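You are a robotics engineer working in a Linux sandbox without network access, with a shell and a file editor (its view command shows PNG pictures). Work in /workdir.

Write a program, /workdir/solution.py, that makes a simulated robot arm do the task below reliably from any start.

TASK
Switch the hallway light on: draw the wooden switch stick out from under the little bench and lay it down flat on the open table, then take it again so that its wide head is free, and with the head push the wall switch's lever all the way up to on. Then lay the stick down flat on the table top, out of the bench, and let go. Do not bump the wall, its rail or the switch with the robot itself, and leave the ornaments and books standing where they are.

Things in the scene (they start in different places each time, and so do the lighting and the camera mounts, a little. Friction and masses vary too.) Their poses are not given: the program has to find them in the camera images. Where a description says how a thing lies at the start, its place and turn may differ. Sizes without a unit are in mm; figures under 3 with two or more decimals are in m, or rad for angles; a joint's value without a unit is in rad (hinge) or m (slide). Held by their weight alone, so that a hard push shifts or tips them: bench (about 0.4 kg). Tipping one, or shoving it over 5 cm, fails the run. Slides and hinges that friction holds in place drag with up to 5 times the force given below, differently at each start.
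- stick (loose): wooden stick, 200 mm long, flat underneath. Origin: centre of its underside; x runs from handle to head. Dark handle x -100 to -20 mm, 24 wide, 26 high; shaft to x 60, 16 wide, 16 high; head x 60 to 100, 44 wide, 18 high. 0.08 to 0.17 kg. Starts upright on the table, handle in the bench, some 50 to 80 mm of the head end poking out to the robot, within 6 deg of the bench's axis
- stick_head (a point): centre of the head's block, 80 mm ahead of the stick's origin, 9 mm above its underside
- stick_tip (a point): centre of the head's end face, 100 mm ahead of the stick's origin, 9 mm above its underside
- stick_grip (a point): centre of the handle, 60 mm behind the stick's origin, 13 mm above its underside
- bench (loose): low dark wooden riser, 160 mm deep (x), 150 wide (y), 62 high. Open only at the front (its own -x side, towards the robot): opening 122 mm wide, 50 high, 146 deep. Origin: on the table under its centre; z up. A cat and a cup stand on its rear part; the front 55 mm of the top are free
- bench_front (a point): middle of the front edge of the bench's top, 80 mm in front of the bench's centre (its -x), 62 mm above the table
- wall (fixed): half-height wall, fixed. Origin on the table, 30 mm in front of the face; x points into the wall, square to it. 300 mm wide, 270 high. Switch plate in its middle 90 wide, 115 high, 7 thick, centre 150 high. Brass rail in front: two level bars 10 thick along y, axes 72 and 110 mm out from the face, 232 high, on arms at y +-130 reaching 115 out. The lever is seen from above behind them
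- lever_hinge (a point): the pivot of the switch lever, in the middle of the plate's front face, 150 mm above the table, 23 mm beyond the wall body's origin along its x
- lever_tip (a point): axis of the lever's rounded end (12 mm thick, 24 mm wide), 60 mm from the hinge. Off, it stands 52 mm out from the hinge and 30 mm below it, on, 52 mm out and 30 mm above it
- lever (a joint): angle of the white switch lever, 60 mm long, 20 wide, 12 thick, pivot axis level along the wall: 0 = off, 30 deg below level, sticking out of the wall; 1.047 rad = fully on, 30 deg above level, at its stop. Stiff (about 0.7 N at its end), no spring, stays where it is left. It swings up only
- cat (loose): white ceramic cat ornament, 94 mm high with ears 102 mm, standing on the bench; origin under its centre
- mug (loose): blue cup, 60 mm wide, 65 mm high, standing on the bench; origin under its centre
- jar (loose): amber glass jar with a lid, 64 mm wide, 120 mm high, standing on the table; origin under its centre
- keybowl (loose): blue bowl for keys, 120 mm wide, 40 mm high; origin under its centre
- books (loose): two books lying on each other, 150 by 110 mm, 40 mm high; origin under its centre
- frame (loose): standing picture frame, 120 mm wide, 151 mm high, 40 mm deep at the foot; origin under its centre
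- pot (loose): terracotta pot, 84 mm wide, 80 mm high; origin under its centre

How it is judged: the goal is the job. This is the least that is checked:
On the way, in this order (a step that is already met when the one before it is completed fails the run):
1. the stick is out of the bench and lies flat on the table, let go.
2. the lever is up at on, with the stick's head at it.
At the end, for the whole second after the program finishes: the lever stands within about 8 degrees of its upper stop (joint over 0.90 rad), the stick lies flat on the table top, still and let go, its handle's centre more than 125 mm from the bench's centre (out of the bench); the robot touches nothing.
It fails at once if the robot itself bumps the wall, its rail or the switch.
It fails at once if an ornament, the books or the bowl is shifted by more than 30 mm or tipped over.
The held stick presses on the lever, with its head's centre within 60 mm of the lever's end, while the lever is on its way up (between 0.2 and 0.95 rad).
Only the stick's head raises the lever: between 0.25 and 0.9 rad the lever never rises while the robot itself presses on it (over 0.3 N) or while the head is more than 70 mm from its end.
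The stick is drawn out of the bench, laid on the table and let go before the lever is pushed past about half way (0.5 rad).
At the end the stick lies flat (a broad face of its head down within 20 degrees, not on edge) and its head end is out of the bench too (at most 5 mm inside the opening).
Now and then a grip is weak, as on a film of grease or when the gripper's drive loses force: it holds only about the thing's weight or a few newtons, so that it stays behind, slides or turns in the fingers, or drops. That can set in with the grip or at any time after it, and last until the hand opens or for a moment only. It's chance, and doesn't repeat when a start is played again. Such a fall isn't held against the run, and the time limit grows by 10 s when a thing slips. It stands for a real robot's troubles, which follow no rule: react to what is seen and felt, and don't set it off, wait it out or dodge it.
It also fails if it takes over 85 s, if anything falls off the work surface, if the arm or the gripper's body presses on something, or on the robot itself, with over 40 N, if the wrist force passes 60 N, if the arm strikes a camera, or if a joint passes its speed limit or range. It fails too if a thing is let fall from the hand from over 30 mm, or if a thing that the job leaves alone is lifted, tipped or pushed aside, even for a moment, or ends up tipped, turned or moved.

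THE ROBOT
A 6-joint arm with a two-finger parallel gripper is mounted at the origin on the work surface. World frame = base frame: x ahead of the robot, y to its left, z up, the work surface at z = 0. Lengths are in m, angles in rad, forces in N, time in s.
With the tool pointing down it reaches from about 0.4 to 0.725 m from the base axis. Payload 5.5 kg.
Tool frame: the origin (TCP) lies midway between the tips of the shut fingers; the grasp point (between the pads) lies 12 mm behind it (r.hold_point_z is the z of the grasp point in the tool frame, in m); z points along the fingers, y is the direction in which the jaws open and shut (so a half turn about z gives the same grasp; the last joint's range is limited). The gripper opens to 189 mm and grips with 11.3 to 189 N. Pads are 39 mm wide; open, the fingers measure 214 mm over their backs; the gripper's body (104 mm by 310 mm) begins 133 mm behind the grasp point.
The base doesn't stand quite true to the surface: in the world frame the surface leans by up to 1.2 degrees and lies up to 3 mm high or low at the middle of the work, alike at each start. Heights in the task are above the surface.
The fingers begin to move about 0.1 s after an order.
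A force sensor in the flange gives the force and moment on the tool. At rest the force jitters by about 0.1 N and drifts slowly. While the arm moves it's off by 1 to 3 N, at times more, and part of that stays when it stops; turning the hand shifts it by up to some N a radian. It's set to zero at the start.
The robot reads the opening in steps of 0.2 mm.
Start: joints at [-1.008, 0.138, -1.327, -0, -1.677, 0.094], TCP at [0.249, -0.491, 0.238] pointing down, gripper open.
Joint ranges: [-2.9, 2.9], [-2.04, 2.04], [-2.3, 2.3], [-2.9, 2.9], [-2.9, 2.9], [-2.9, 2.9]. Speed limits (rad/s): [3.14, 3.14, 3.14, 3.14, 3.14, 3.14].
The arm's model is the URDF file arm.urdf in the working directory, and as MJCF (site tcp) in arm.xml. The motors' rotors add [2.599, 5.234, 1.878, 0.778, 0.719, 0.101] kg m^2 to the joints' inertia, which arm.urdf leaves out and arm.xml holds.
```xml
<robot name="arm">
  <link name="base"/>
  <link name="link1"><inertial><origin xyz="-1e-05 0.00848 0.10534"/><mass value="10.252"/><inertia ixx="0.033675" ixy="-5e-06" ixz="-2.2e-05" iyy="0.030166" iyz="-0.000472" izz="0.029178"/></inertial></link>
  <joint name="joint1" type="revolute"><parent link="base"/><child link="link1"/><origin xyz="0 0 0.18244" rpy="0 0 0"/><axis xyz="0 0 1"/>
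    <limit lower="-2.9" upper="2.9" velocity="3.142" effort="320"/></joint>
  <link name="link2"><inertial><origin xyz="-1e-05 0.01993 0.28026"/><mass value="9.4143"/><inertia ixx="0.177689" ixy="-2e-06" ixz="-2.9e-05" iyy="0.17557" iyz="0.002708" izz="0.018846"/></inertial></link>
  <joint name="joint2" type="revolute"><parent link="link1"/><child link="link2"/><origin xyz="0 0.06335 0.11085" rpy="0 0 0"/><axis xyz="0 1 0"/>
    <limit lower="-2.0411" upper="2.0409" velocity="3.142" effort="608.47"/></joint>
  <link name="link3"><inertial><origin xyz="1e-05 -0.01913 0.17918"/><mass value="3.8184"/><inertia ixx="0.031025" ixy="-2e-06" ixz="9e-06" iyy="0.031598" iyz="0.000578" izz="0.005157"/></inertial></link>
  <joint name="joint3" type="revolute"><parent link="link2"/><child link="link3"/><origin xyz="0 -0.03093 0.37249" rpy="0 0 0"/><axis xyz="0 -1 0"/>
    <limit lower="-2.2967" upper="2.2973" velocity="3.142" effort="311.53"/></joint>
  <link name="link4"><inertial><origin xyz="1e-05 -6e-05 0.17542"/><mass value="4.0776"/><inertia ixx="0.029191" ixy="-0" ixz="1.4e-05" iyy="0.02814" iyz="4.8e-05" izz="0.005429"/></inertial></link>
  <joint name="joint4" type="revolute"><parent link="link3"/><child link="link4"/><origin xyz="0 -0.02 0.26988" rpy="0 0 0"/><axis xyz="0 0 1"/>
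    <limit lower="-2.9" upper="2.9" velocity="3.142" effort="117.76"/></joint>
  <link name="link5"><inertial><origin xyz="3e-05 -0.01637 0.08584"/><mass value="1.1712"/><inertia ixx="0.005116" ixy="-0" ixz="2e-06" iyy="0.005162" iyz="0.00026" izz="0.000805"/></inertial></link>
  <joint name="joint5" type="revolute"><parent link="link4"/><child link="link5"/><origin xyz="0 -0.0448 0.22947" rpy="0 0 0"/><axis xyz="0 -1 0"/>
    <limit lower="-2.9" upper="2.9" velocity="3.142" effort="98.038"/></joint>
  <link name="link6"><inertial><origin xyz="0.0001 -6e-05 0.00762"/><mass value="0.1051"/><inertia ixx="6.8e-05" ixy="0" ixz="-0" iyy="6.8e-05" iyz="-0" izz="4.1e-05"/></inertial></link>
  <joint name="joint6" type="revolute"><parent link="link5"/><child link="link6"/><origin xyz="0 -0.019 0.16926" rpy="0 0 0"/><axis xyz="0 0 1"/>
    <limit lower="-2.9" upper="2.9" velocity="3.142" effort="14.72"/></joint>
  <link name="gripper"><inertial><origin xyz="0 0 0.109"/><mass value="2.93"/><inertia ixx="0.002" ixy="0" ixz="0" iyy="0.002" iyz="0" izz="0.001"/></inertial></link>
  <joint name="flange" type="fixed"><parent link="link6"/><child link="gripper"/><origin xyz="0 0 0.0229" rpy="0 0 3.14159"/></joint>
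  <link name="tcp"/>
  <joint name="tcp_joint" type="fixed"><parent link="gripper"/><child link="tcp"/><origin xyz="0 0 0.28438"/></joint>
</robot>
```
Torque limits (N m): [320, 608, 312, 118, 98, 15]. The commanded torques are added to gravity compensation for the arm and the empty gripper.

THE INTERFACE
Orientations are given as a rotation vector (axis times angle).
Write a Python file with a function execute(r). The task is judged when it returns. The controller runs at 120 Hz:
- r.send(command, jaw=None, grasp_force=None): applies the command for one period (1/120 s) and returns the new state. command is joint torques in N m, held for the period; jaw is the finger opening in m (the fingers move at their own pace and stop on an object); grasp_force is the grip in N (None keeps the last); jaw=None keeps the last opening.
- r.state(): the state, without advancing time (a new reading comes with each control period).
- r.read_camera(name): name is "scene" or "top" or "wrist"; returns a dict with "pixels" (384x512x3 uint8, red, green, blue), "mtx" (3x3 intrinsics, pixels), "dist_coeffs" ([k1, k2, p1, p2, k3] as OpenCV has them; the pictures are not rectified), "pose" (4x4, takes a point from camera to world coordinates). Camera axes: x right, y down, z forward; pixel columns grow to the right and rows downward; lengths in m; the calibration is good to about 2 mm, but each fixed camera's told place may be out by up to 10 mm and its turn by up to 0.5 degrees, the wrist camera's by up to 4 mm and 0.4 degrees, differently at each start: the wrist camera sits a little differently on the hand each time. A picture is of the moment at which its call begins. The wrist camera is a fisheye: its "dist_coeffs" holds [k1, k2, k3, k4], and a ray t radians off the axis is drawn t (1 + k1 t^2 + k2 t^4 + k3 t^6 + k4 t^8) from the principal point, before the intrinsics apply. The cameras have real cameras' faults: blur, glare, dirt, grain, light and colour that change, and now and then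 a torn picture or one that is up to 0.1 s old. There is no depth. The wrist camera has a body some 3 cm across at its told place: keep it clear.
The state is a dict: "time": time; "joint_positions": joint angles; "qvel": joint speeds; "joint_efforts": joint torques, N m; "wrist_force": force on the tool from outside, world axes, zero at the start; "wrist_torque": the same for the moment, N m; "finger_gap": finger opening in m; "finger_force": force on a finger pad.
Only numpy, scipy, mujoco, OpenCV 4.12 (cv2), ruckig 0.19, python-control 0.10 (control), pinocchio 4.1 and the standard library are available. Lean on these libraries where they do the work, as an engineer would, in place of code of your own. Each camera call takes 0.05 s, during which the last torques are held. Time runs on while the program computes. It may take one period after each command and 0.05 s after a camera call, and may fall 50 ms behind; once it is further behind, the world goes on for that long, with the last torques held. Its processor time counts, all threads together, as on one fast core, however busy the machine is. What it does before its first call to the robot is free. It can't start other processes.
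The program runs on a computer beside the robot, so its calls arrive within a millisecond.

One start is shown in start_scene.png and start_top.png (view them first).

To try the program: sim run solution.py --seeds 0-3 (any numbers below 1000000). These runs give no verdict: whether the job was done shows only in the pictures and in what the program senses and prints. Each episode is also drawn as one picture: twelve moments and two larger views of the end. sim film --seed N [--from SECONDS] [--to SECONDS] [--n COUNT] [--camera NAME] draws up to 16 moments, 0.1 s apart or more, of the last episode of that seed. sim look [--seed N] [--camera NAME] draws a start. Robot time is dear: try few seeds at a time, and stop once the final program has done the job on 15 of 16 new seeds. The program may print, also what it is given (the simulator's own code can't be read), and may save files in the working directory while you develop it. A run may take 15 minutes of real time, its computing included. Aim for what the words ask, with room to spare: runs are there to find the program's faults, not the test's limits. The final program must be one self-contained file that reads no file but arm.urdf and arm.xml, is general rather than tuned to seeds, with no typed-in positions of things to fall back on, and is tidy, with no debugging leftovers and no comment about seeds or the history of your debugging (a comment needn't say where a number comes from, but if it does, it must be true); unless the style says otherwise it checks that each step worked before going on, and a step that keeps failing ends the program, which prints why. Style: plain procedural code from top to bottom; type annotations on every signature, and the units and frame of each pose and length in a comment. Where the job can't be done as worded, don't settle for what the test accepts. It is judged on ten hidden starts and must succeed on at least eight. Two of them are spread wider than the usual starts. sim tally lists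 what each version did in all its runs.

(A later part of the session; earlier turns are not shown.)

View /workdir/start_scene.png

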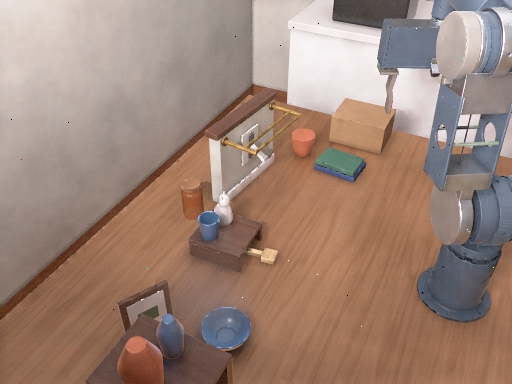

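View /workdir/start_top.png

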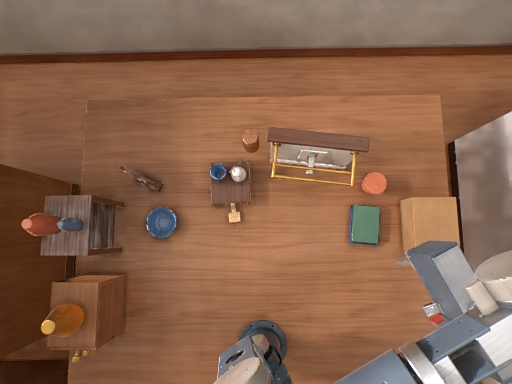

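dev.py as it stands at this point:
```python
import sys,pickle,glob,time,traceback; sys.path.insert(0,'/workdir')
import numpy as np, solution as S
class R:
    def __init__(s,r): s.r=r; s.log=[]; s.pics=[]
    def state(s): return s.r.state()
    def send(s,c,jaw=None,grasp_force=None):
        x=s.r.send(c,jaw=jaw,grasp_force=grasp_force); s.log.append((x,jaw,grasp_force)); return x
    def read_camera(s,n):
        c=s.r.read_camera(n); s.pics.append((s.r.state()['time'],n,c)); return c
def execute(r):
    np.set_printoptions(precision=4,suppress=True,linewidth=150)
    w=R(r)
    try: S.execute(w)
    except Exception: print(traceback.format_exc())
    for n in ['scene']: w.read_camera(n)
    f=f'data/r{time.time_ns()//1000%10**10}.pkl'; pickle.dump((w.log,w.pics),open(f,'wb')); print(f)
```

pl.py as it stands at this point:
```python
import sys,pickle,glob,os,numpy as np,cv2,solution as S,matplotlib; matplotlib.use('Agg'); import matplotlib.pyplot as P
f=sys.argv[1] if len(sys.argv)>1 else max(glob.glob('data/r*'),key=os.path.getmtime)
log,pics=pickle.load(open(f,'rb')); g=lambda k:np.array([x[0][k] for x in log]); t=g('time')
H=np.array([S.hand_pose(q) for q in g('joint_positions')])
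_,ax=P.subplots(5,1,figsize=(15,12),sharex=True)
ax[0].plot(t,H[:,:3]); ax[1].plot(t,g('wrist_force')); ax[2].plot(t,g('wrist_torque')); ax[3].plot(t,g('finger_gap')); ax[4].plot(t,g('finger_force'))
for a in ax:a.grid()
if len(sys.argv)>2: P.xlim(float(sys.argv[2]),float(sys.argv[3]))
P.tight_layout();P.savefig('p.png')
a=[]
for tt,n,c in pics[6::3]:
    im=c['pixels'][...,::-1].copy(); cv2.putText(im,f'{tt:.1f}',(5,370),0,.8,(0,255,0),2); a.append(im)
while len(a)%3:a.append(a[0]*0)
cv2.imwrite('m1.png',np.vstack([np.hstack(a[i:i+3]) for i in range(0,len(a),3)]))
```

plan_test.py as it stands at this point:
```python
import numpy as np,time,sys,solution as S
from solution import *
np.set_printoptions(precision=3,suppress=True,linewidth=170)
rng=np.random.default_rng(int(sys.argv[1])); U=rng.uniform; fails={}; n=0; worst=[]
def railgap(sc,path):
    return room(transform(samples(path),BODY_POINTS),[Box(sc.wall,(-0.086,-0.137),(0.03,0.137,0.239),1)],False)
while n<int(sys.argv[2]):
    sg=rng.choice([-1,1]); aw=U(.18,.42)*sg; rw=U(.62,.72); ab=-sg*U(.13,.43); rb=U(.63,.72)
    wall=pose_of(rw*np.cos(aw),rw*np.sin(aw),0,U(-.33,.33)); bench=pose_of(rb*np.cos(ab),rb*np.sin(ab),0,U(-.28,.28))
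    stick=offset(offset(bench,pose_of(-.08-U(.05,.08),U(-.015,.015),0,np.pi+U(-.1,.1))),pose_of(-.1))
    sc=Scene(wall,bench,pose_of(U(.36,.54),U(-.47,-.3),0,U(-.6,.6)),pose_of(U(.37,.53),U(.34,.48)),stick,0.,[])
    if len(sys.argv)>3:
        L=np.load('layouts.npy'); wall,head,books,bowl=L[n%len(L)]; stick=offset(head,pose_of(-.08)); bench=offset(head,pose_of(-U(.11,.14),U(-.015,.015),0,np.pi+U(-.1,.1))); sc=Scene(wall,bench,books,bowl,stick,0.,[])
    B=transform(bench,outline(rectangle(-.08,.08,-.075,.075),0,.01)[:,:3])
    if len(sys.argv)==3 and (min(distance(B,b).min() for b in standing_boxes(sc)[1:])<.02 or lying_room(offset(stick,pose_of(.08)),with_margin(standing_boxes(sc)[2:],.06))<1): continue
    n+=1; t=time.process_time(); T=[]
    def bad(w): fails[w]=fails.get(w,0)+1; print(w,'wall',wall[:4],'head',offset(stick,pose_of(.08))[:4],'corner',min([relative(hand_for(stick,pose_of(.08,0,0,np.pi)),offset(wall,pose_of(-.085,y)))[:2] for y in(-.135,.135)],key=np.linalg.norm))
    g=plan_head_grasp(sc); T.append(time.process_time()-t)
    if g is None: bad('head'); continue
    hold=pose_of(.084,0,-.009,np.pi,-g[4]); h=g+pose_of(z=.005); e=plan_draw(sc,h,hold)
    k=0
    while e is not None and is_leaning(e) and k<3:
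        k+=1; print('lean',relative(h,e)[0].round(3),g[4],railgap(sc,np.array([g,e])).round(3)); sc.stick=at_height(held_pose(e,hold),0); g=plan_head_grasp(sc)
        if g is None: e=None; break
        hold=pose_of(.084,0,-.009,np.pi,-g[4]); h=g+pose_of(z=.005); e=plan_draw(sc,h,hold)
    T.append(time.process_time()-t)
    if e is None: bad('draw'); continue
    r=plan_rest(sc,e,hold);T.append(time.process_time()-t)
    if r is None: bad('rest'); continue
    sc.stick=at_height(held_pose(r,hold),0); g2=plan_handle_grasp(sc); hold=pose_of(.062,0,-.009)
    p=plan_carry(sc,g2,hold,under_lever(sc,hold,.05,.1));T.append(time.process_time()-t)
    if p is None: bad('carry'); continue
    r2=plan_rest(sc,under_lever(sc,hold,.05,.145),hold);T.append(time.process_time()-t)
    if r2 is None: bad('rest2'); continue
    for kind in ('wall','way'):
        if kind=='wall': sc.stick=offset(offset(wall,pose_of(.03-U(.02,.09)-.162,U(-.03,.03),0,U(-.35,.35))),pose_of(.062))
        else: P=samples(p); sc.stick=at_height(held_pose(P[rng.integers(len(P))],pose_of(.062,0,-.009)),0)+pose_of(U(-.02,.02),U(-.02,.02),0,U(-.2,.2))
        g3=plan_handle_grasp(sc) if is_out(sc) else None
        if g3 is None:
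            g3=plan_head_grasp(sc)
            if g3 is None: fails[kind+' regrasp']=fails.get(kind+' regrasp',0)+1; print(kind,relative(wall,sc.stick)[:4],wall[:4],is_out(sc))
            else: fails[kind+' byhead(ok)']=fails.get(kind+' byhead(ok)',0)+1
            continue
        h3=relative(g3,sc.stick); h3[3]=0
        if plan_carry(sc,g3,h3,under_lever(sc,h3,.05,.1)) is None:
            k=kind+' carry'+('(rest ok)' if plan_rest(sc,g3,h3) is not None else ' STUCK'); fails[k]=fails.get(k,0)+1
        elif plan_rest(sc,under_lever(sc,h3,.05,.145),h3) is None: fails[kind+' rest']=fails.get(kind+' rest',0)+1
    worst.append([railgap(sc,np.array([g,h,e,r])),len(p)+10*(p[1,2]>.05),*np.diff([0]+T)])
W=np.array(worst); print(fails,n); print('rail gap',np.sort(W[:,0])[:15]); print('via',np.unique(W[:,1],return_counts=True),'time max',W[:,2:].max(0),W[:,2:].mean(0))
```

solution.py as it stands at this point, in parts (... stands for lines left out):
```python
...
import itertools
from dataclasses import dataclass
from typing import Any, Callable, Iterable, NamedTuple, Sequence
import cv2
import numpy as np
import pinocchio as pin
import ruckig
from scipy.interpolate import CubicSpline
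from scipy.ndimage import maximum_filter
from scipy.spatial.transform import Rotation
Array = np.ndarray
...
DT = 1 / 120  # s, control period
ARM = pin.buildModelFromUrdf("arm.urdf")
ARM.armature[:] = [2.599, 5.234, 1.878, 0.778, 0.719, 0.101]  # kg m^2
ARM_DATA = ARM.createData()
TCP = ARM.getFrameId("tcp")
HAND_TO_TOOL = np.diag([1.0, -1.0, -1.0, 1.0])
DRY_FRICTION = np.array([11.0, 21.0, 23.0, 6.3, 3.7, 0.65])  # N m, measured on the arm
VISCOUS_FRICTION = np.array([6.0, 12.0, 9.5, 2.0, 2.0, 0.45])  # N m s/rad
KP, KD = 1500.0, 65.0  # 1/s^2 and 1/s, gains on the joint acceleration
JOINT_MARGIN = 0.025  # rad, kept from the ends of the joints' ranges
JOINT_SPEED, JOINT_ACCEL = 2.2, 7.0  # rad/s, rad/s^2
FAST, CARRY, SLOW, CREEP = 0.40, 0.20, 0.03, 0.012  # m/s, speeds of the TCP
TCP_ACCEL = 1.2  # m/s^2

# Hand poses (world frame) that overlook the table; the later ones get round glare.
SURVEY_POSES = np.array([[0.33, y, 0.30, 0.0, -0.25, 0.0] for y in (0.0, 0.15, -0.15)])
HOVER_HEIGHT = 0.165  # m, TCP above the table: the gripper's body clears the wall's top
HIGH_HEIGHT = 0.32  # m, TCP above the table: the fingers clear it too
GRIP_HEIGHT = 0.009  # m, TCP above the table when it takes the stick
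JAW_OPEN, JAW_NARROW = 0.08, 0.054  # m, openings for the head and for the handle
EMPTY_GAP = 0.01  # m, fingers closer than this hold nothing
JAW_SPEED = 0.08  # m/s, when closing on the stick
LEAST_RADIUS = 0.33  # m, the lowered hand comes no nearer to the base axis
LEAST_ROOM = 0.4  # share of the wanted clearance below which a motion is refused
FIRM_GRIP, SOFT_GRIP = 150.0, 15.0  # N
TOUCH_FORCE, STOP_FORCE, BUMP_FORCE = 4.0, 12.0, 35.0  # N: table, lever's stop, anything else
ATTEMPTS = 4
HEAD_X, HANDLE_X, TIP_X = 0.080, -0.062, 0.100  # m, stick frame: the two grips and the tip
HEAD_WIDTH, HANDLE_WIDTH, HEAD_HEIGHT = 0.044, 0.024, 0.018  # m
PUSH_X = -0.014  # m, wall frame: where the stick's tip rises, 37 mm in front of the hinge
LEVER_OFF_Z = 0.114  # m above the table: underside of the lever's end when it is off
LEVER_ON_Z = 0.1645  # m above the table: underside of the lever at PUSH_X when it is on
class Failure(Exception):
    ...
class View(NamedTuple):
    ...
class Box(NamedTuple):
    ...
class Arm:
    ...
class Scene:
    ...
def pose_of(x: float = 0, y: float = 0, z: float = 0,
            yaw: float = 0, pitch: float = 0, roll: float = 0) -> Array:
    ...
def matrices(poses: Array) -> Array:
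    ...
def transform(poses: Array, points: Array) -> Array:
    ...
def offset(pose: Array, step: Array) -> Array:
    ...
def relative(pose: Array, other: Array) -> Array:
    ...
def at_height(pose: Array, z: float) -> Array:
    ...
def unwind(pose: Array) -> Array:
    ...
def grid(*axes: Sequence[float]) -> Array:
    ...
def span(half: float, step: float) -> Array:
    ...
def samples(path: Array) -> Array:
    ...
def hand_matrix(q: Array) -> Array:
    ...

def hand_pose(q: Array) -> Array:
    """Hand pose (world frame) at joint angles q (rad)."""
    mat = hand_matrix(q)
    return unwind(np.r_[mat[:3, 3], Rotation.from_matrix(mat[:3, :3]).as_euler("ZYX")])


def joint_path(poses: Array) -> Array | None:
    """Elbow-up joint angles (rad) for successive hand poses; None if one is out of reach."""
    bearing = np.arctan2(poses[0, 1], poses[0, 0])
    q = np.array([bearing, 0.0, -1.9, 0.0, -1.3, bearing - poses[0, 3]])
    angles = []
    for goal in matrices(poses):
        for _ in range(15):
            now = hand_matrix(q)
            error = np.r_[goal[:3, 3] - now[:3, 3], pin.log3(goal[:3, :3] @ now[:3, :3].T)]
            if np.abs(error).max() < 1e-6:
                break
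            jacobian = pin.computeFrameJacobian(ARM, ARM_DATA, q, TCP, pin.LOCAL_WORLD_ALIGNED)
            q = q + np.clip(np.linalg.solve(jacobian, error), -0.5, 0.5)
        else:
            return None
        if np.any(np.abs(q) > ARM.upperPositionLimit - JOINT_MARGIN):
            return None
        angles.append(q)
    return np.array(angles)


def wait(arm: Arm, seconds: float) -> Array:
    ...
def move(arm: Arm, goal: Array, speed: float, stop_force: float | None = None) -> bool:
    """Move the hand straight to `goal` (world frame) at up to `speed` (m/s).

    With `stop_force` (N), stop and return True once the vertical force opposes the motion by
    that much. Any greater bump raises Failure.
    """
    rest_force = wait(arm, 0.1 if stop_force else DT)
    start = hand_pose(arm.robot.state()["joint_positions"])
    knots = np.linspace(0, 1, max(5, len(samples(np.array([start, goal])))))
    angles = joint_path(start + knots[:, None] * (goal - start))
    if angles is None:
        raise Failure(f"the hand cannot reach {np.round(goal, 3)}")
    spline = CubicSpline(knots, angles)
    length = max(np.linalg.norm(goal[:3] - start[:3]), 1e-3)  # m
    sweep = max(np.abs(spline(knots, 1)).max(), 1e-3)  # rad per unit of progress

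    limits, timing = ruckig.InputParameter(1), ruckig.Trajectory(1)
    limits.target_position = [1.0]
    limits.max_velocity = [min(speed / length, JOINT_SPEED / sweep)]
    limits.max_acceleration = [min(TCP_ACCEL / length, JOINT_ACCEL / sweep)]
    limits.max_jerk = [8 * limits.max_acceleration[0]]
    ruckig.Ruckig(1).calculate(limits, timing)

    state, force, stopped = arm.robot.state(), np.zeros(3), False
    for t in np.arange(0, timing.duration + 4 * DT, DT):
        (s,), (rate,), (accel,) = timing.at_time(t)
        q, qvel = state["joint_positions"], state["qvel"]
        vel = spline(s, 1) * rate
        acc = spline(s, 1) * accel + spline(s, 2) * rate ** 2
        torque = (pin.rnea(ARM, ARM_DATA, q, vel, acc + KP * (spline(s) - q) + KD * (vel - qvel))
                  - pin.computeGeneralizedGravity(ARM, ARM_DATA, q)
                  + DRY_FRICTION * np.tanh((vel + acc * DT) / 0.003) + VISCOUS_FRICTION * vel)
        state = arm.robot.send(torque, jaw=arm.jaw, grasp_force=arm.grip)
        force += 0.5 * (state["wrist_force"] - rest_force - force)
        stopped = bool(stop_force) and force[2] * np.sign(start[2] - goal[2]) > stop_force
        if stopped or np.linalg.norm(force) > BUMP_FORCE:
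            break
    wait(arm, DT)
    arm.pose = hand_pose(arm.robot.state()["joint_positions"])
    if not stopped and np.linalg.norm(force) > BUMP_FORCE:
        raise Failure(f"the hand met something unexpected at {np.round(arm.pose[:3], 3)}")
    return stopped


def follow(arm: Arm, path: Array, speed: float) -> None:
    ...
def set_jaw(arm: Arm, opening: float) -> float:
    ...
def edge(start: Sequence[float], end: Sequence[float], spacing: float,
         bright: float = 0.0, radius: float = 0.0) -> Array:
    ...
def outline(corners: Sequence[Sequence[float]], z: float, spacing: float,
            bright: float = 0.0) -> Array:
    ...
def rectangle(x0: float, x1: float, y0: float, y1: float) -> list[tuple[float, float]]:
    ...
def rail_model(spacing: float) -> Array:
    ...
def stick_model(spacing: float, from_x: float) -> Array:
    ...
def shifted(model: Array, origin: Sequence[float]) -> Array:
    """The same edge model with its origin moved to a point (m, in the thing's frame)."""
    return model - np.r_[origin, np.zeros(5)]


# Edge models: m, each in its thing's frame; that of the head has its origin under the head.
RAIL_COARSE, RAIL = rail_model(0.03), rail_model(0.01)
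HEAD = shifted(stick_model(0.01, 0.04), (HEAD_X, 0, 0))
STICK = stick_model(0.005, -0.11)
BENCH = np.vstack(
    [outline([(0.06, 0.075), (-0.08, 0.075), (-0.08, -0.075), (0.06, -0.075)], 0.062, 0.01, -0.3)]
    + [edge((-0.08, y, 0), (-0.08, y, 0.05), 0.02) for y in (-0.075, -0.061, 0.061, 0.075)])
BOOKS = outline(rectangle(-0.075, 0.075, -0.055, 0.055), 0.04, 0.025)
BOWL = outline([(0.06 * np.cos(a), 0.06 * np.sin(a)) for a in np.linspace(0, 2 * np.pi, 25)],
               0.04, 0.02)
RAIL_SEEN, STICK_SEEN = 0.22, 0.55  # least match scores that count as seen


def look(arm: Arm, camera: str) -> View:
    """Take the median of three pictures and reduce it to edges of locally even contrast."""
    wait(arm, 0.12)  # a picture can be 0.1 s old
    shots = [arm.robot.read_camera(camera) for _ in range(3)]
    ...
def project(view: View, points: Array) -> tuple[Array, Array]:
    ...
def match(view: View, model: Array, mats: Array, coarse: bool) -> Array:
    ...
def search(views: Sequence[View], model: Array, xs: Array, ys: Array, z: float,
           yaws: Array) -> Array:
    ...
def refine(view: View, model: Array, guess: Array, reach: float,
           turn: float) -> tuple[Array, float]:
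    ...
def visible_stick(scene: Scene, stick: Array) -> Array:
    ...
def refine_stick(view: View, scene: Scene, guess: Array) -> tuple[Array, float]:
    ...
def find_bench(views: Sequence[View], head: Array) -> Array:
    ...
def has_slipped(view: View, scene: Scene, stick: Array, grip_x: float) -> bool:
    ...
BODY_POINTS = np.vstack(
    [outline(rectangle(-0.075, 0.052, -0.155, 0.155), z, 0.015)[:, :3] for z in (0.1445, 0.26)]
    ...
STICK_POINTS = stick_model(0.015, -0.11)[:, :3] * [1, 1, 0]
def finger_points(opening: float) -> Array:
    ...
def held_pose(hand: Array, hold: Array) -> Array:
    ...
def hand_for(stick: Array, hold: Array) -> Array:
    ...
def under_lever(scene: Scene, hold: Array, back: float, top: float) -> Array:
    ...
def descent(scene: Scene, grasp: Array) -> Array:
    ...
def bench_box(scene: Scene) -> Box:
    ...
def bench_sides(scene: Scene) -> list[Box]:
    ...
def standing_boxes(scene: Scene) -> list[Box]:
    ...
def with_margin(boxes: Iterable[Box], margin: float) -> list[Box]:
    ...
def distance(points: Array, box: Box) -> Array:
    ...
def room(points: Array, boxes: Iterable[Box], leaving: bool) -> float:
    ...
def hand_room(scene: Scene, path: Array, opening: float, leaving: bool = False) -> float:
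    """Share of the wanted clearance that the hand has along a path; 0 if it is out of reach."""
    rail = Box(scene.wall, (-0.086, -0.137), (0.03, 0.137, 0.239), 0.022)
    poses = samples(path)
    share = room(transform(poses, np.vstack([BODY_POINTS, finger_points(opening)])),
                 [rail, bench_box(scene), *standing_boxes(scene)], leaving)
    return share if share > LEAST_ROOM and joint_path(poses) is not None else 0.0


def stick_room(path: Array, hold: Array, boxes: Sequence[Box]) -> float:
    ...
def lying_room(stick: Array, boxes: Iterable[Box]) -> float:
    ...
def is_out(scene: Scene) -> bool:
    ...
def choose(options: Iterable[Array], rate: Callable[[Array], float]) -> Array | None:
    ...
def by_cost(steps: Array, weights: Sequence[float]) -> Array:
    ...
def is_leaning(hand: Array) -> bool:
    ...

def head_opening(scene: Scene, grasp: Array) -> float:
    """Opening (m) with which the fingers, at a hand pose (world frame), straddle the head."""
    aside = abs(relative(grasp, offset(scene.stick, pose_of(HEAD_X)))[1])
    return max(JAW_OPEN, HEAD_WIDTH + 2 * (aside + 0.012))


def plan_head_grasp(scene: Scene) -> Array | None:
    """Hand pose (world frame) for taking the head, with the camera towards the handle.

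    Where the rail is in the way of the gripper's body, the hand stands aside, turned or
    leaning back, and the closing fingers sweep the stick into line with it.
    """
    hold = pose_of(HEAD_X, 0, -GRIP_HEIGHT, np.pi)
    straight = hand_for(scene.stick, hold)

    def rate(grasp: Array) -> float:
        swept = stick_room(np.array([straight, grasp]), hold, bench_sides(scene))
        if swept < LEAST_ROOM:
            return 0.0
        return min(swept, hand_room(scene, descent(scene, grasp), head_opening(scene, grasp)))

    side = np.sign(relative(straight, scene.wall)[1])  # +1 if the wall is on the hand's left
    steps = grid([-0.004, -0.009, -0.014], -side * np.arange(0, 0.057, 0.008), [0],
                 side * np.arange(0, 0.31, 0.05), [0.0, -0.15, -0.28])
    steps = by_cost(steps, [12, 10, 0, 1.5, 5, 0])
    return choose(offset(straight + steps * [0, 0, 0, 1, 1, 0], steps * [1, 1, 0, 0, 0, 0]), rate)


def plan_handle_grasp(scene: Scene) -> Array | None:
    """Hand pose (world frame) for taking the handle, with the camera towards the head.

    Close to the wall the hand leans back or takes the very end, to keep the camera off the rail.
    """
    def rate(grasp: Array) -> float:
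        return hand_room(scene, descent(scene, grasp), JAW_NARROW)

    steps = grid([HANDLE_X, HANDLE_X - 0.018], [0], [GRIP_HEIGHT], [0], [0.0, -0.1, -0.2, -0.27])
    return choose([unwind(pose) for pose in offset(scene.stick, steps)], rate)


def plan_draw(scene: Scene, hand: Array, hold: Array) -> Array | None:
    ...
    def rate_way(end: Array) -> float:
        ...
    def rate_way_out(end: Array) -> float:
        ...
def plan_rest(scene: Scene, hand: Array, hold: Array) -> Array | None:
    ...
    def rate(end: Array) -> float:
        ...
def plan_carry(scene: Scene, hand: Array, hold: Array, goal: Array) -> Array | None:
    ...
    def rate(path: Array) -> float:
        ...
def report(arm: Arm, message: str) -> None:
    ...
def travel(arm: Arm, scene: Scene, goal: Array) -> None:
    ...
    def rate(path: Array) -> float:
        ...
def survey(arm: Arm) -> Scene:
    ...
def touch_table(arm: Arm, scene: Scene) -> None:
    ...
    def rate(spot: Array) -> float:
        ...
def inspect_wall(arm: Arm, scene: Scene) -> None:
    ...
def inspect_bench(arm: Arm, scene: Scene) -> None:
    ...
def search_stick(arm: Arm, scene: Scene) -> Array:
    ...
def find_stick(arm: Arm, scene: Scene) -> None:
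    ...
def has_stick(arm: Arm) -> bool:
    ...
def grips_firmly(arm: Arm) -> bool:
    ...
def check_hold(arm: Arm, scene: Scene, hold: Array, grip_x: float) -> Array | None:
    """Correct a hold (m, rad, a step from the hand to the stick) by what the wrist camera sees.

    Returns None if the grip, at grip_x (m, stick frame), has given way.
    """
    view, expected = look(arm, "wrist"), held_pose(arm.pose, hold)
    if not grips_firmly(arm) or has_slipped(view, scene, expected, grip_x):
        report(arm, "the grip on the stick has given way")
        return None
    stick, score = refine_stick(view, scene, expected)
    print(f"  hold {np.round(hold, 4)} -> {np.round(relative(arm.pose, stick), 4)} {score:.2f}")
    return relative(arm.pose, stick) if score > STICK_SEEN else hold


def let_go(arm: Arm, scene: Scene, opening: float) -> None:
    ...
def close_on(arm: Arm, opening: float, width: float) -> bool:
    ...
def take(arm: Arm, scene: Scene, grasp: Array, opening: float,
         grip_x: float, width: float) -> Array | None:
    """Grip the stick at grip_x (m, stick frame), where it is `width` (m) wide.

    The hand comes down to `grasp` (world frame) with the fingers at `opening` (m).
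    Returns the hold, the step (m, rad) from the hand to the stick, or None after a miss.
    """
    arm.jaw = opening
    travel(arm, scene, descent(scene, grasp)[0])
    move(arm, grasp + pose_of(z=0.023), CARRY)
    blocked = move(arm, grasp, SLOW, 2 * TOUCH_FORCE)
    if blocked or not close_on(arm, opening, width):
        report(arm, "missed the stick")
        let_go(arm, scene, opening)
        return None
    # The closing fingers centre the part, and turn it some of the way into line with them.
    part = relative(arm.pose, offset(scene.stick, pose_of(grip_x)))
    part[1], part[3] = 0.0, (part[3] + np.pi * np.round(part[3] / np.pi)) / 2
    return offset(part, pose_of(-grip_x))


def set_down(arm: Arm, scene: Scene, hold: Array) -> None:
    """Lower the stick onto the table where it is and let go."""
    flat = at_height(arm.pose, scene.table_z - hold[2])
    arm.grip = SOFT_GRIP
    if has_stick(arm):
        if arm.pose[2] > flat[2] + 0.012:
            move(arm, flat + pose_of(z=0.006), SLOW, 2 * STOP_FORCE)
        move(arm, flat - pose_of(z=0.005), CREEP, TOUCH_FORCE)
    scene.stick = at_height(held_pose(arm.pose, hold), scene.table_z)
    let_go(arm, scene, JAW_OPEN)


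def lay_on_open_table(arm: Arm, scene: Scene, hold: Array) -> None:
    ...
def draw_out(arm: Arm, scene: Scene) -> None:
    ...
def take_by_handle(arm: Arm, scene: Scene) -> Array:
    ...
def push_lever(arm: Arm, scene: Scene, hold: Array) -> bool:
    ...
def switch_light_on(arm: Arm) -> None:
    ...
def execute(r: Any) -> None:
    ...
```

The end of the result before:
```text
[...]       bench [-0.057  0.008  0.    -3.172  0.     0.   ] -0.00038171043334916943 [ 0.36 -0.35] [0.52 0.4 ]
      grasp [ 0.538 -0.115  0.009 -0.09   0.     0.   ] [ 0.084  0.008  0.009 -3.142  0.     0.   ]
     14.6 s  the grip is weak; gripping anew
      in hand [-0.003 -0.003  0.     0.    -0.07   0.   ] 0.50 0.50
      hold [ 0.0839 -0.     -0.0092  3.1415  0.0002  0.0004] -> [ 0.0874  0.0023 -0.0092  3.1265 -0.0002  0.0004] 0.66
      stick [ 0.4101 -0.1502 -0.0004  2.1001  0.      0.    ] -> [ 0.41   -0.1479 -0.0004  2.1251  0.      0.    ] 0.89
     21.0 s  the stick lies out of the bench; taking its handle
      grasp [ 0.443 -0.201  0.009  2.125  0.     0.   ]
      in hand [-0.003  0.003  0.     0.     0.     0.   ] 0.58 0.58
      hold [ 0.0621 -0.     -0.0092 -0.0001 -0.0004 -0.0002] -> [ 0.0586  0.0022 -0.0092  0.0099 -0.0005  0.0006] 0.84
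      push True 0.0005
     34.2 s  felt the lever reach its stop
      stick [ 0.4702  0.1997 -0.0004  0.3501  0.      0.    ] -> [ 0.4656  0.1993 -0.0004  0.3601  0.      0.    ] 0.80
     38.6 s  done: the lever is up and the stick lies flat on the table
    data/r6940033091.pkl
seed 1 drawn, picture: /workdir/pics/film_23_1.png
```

```bash
cd /workdir; python3 - <<'E'
s=open('solution.py').read()
def between(a,b,new):
    global s
    i=s.index(a); j=s.index(b,i); s=s[:i]+new+s[j:]
def rep(a,b):
    global s
    assert a in s,a
    s=s.replace(a,b)
rep("JOINT_MARGIN = 0.025  # rad, kept from the ends of the joints' ranges","PLAN_MARGIN, MOVE_MARGIN = 0.032, 0.010  # rad kept from the joints' ends by plans and by moves")
rep('''def joint_path(poses: Array) -> Array | None:
    """Elbow-up joint angles (rad) for successive hand poses; None if one is out of reach."""''','''def joint_path(poses: Array, margin: float) -> Array | None:
    """Elbow-up joint angles (rad) for successive hand poses (world frame).

    Returns None if one is out of reach or within `margin` (rad) of the end of a joint's range.
    """''')
rep("ARM.upperPositionLimit - JOINT_MARGIN","ARM.upperPositionLimit - margin")
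rep("joint_path(start + knots[:, None] * (goal - start))","joint_path(start + knots[:, None] * (goal - start), MOVE_MARGIN)")
rep("    return share if share > LEAST_ROOM and joint_path(poses) is not None else 0.0","    return share if share > LEAST_ROOM and joint_path(poses[1:], PLAN_MARGIN) is not None else 0.0")
between("def plan_head_grasp","def plan_handle_grasp",'''def hold_after_closing(scene: Scene, hand: Array, grip_x: float) -> Array:
    """The hold (m, rad) once the fingers, at a hand pose (world frame), have closed on the stick.

    They centre the part at grip_x (m, stick frame); the stick swings about its other end.
    """
    part = relative(hand, offset(scene.stick, pose_of(grip_x)))
    swing = part[1] / (TIP_X + abs(grip_x))  # rad
    return offset(part + pose_of(y=-part[1], yaw=swing * np.sign(HEAD_X * grip_x)), pose_of(-grip_x))


def plan_head_grasp(scene: Scene) -> Array | None:
    """Hand pose (world frame) for taking the head, with the camera towards the handle.

    Where the rail is in the way of the gripper's body, the hand stands aside, turned or
    leaning back, and the closing fingers sweep the head over to it.
    """
    square_hold = pose_of(HEAD_X, 0, -GRIP_HEIGHT, np.pi)
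    straight = hand_for(scene.stick, square_hold)

    def rate(grasp: Array) -> float:
        hold = hold_after_closing(scene, grasp, HEAD_X)
        sticks = np.array([scene.stick, held_pose(grasp, hold), held_pose(grasp, square_hold)])
        share = room(transform(sticks, STICK_POINTS), bench_sides(scene), leaving=True)
        if share < LEAST_ROOM or abs(np.sin(hold[3])) > 0.16:  # the head must sit about square
            return 0.0
        return min(share, hand_room(scene, descent(scene, grasp), head_opening(scene, grasp)))

    side = np.sign(relative(straight, scene.wall)[1])  # +1 if the wall is on the hand's left
    steps = grid([-0.004, -0.009, -0.014], -side * np.arange(0, 0.057, 0.008), [0],
                 side * np.arange(0, 0.36, 0.05), [0.0, -0.15, -0.28])
    steps = by_cost(steps, [20, 10, 0, 1.5, 5, 0])
    return choose(offset(straight + steps * [0, 0, 0, 1, 1, 0], steps * [1, 1, 0, 0, 0, 0]), rate)


'''.replace("swing * np.sign(HEAD_X * grip_x)","swing").replace("swing = part[1] / (TIP_X + abs(grip_x))  # rad","swing = part[1] / (TIP_X + abs(grip_x)) * np.sign(part[1] * 0 + 1)  # rad").replace(" * np.sign(part[1] * 0 + 1)",""))
rep("    swing = part[1] / (TIP_X + abs(grip_x))  # rad\n","    swing = -part[1] / (np.cos(part[3]) * (grip_x + np.copysign(TIP_X, grip_x)))  # rad\n")
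between("    # The closing fingers centre the part","def set_down","    return hold_after_closing(scene, arm.pose, grip_x)\n\n\n")
rep("    return relative(arm.pose, stick) if score > STICK_SEEN else hold","    return relative(arm.pose, stick) if score > HELD_SEEN else hold")
rep("RAIL_SEEN, STICK_SEEN = 0.22, 0.55","RAIL_SEEN, STICK_SEEN, HELD_SEEN = 0.22, 0.55, 0.4")
open('solution.py','w').write(s)
s=open('plan_test.py').read()
s=s.replace("pose_of(.084,0,-.009,np.pi,-g[4])","hold_after_closing(sc,g,.08)").replace("        k+=1;","        k+=1; assert joint_path(np.array([at_height(e,.003)]),MOVE_MARGIN) is not None;")
s=s.replace("    if e is None: bad('draw'); continue","    if e is None: bad('draw'); continue\n    assert joint_path(np.array([at_height(e,.003)]),MOVE_MARGIN) is not None")
s=s.replace("; print(kind,relative(wall,sc.stick)[:4],wall[:4],is_out(sc))","")
open('plan_test.py','w').write(s)
E
export OMP_NUM_THREADS=1 OPENBLAS_NUM_THREADS=1; python3 plan_test.py 1 118 real >o1.txt 2>&1 & python3 plan_test.py 2 200 > o2.txt 2>&1 & python3 plan_test.py 3 200 >o3.txt 2>&1; wait; cat o?.txt;  for s in 34 37; do sim run dev.py --seeds $s | grep -v '^1 run'; done
```

```text
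lean -0.116 -0.15 0.024
lean -0.107 -0.15 0.024
lean -0.08 -0.28 0.022
lean -0.107 -0.15 0.024
lean -0.119 -0.15 0.022
lean -0.047 -0.28 0.025
{'wall regrasp': 6, 'wall carry(rest ok)': 1, 'way byhead(ok)': 2} 118
rail gap [0.022 0.022 0.022 0.023 0.023 0.023 0.023 0.023 0.024 0.024 0.024 0.024 0.025 0.027 0.027]
via (array([ 4.,  5., 14., 15.]), array([20, 82,  4, 12])) time max [0.567 2.184 2.279 0.561 0.063] [0.033 0.084 0.055 0.085 0.028]
lean -0.047 -0.28 0.016
lean -0.088 -0.28 0.023
lean -0.097 -0.15 0.025
lean -0.097 -0.28 0.023
lean -0.115 -0.15 0.022
lean -0.109 -0.15 0.021
lean -0.117 -0.15 0.022
lean -0.109 -0.15 0.022
lean -0.115 -0.15 0.022
{'wall regrasp': 23, 'way byhead(ok)': 5, 'wall carry(rest ok)': 3, 'way regrasp': 5} 200
rail gap [0.022 0.022 0.022 0.022 0.022 0.022 0.022 0.022 0.023 0.023 0.023 0.023 0.023 0.024 0.024]
via (array([ 4.,  5., 14., 15.]), array([ 35, 129,   9,  27])) time max [0.527 0.189 0.091 0.577 0.063] [0.033 0.021 0.033 0.089 0.028]
lean -0.086 -0.28 0.02
lean -0.117 -0.15 0.028
lean -0.118 -0.28 0.023
lean -0.04 -0.28 0.023
lean -0.111 -0.28 0.025
lean -0.117 -0.15 0.024
lean -0.115 -0.15 0.024
lean -0.117 -0.15 0.023
lean -0.118 -0.28 0.022
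{'wall regrasp': 21, 'way regrasp': 9, 'way byhead(ok)': 4, 'wall carry(rest ok)': 2} 200
rail gap [0.022 0.022 0.022 0.022 0.022 0.022 0.022 0.022 0.023 0.023 0.023 0.023 0.023 0.023 0.023]
via (array([ 4.,  5., 14., 15.]), array([ 38, 112,   4,  46])) time max [0.578 0.139 0.173 0.499 0.067] [0.031 0.021 0.034 0.098 0.029]
seed 34: ran (45.41 s, 2.0 s of it while the program computed)
  peaks (forces smoothed over 0.04 s; joint_speed as a share of its limit): {'wrist_N': 13.69, 'joint_speed': 0.7}
  printed:
      survey 0.39 1.07
      wall [ 0.657  -0.1083 -0.0012  0.1     0.      0.    ] -> [ 0.6589 -0.1121 -0.0012  0.105   0.      0.    ] 0.45
      head [ 0.5926  0.1468 -0.0012  3.3416  0.      0.    ] -> [ 0.5952  0.1492 -0.0012  3.3466  0.      0.    ] 1.08
     10.3 s  found the wall, the bench and the stick
      bench [-0.037  0.013  0.    -3.082  0.     0.   ] -0.0011886367316948365 [ 0.42 -0.44] [0.39 0.4 ]
      grasp [ 0.514  0.149  0.008 -0.045 -0.15   0.   ] [ 0.08  -0.016  0.009 -3.392 -0.15   0.   ]
      stick [ 0.4782  0.1409 -0.0012  3.2525  0.      0.    ] -> [ 0.4771  0.1354 -0.0012  3.1775  0.      0.    ] 0.88
      grasp [0.393 0.132 0.008 0.036 0.    0.   ] [ 0.084  0.     0.009 -3.142  0.     0.   ]
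      in hand [ 0.    0.    0.    0.   -0.07  0.  ] 0.47 0.47
      hold [ 0.0839  0.     -0.0091  3.1417  0.0002  0.0002] -> [ 0.0849  0.001  -0.0091  3.1417  0.0001  0.0002] 0.68
      stick [ 0.3803  0.2    -0.0012  4.183   0.      0.    ] -> [ 0.3815  0.1993 -0.0012  4.178   0.      0.    ] 0.86
     26.6 s  the stick lies out of the bench; taking its handle
      grasp [ 0.413  0.253  0.008 -2.105  0.     0.   ]
      in hand [-0.003  0.     0.     0.     0.07   0.   ] 0.48 0.48
      hold [ 0.062  -0.0001 -0.0092  6.282  -0.0001 -0.0003] -> [ 0.0575  0.0014 -0.0092  6.282  -0.0005  0.0001] 0.72
      push True 0.002
     39.8 s  felt the lever reach its stop
      stick [ 0.47   -0.1502 -0.0012  6.2836  0.      0.    ] -> [ 0.4666 -0.151  -0.0012  6.2936  0.      0.    ] 0.88
     44.0 s  done: the lever is up and the stick lies flat on the table
    data/r7131201075.pkl
seed 34 drawn, picture: /workdir/pics/film_24_34.png
seed 37: ran (45.01 s, 1.88 s of it while the program computed)
  peaks (forces smoothed over 0.04 s; joint_speed as a share of its limit): {'wrist_N': 12.3, 'joint_speed': 0.7}
  printed:
      survey 0.42 1.06
      wall [ 0.611   0.1495  0.0001 -0.015   0.      0.    ] -> [ 0.6105  0.147   0.0001 -0.015   0.      0.    ] 0.38
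      head [ 0.6115 -0.1181  0.0001  3.0716  0.      0.    ] -> [ 0.6138 -0.1207  0.0001  3.0466  0.      0.    ] 1.04
     10.4 s  found the wall, the bench and the stick
      bench [-0.054  0.009  0.    -3.202  0.     0.   ] 5.1500586376929114e-05 [ 0.47 -0.45] [0.48 0.33]
      grasp [ 0.531 -0.17   0.009  0.105  0.     0.   ] [ 0.078  0.057  0.009 -2.942  0.     0.   ]
     15.9 s  the grip is weak; gripping anew
      in hand [-0.012  0.003  0.    -0.1   -0.07   0.   ] 0.39 0.39
      hold [ 0.0884  0.0093 -0.0092  3.2586  0.0003 -0.    ] -> [ 0.1023  0.0011 -0.0092  3.1436 -0.0002 -0.0002] 0.62
      stick [ 0.4098 -0.1497  0.0001  4.1831  0.      0.    ] -> [ 0.4104 -0.1501  0.0001  4.1931  0.      0.    ] 0.78
     23.9 s  the stick lies out of the bench; taking its handle
      grasp [ 0.441 -0.096  0.009 -2.09   0.     0.   ]
     29.3 s  the grip is weak; gripping anew
      in hand [0.006 0.    0.    0.    0.14  0.   ] 0.39 0.39
      hold [ 0.062  -0.     -0.0091  6.2831 -0.0002 -0.0001] -> [ 0.0681  0.0003 -0.0091  6.2731 -0.0004  0.0001] 0.49
      push True 0.004
     39.3 s  felt the lever reach its stop
      stick [0.44   0.1499 0.0001 6.2828 0.     0.    ] -> [0.4416 0.1491 0.0001 6.2928 0.     0.    ] 0.73
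     43.6 s  done: the lever is up and the stick lies flat on the table
    data/r7180108124.pkl
seed 37 drawn, picture: /workdir/pics/film_25_37.png
```

```bash
cd /workdir; python3 pl.py data/r7180108124.pkl 11 32; python3 - <<'E'
import pickle,cv2,numpy as np,solution as S
from solution import *
runs={'7180108124':(0.6105,0.147,-.015),'7131201075':(0.6589,-.1121,.105),'6260111010':(.636,-.235,-.33),'6802944130':(.6441,.258,.245)}
rows=[]
for f,w in runs.items():
    log,pics=pickle.load(open(f'data/r{f}.pkl','rb')); sc=[c for t,n,c in pics if n=='scene']; a,b=sc[0],sc[-1]
    v=View(np.float32(b['pose']),b['mtx'],b['dist_coeffs'],False,None,None); W=pose_of(w[0],w[1],0,w[2])
    u,vv=project(v,transform(W,np.array([[0,0,.16]]))); u,vv=int(u[0]),int(vv[0])
    z=lambda im:cv2.resize(im[vv-30:vv+30,u-30:u+30],(360,360),interpolation=cv2.INTER_CUBIC)
    A,B=[cv2.GaussianBlur(np.log(x['pixels'].astype(np.float32)+10),(0,0),.8) for x in(a,b)]; D=A-B; D-=cv2.GaussianBlur(D,(0,0),8)
    D=np.clip(128+D*400,0,255).astype(np.uint8)[70:370,80:420]
    rows.append(np.hstack([z(a['pixels']),z(b['pixels']),cv2.resize(b['pixels'][70:370,80:420],(408,360)),cv2.resize(D,(408,360))]))
cv2.imwrite('m2.png',np.vstack(rows)[...,::-1])
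E
```

View /workdir/p.png

View /workdir/m2.png

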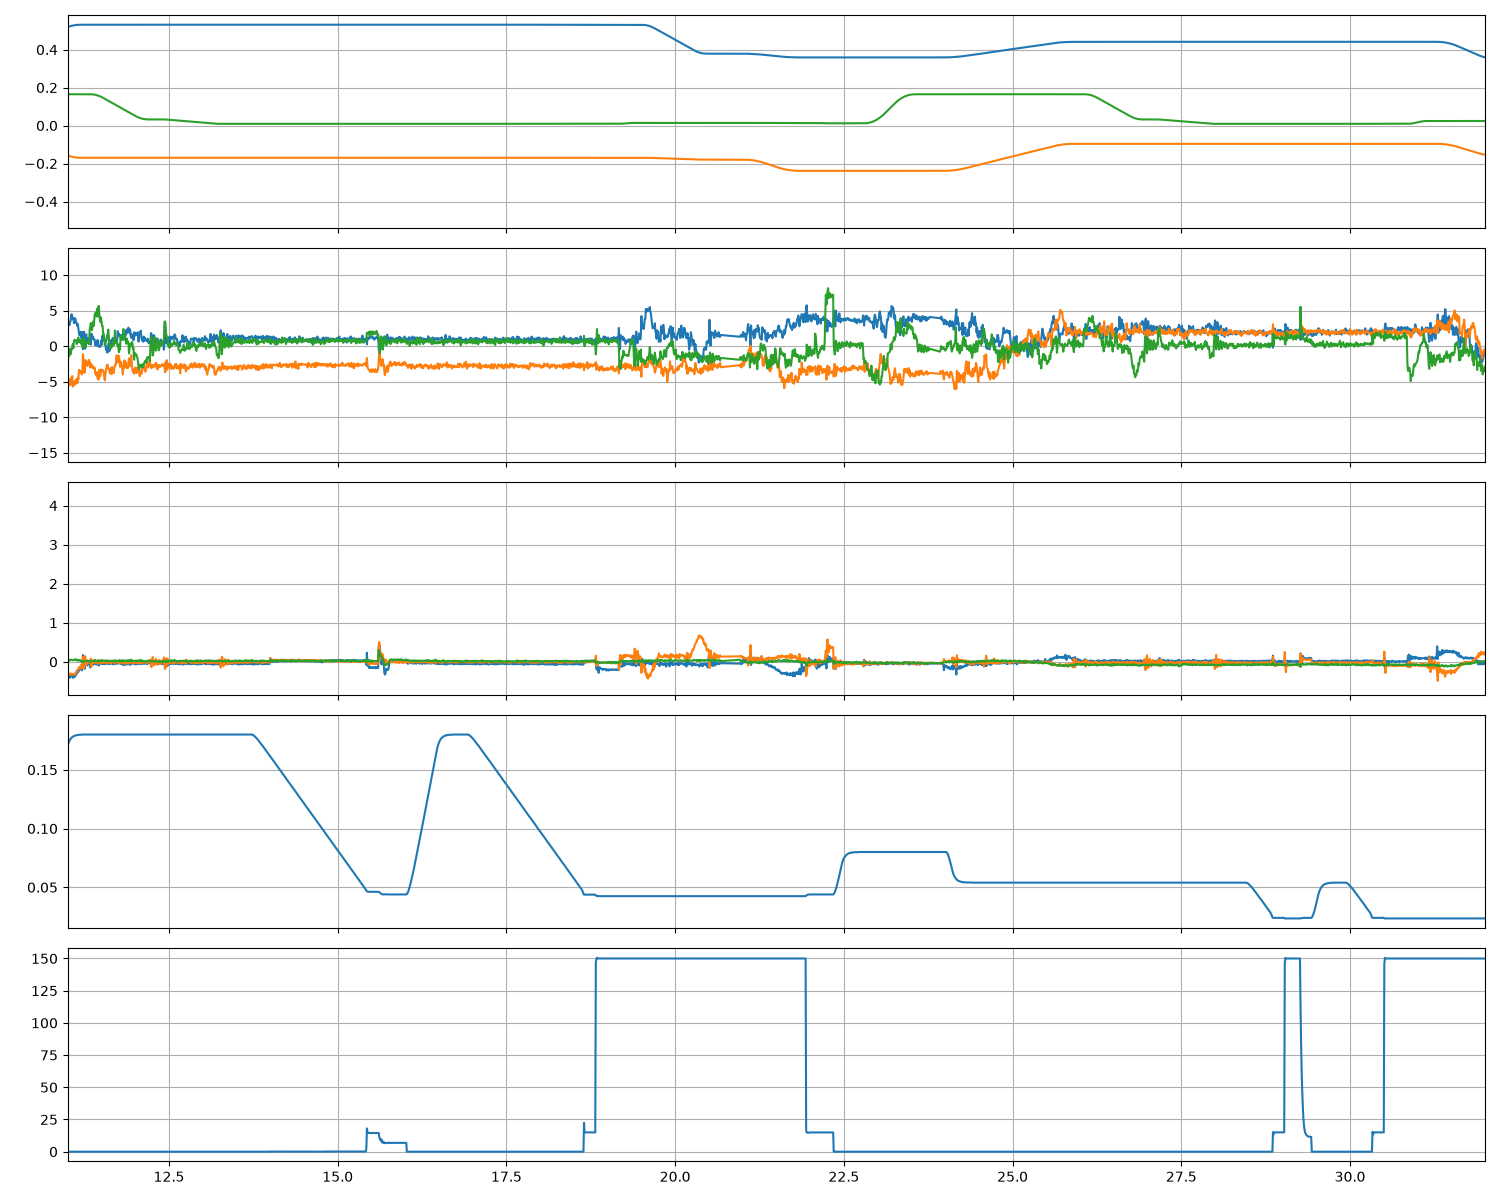

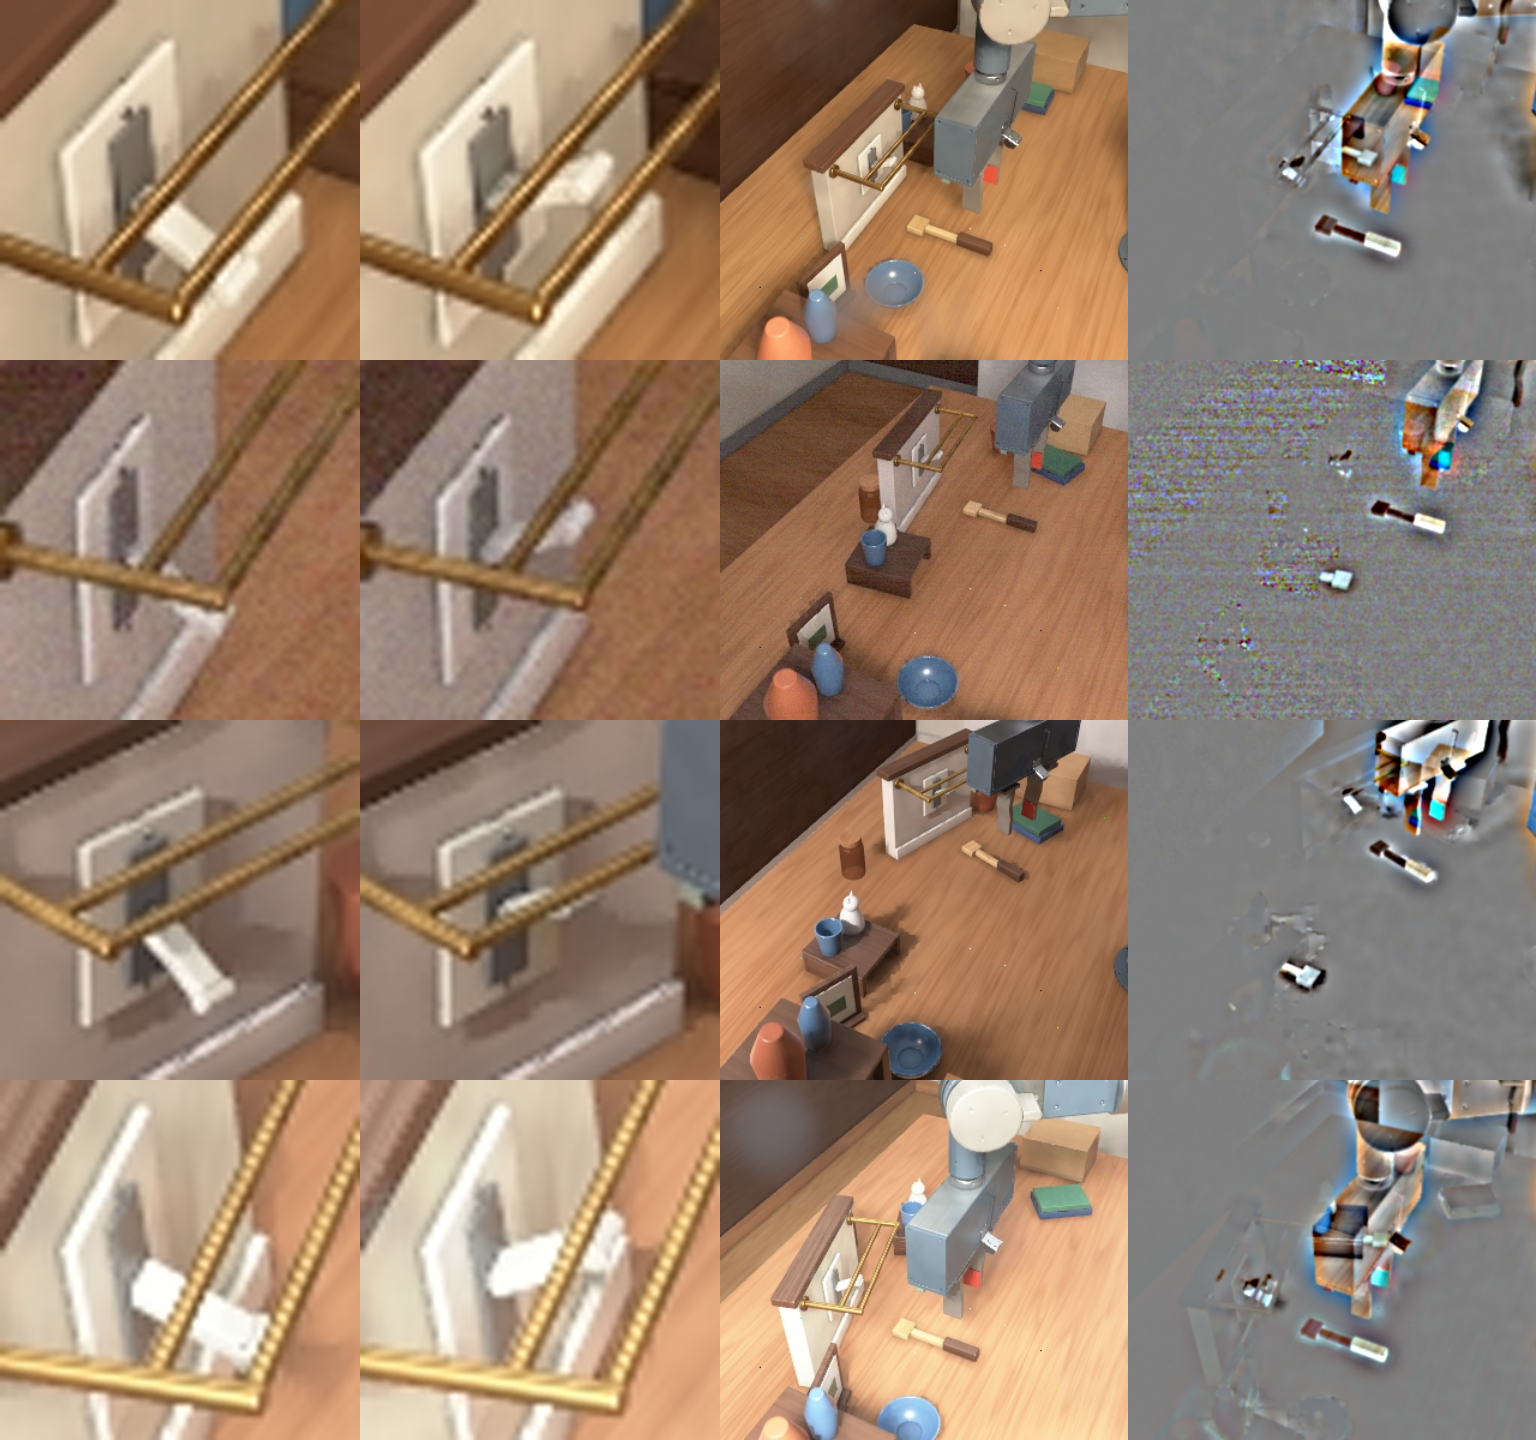

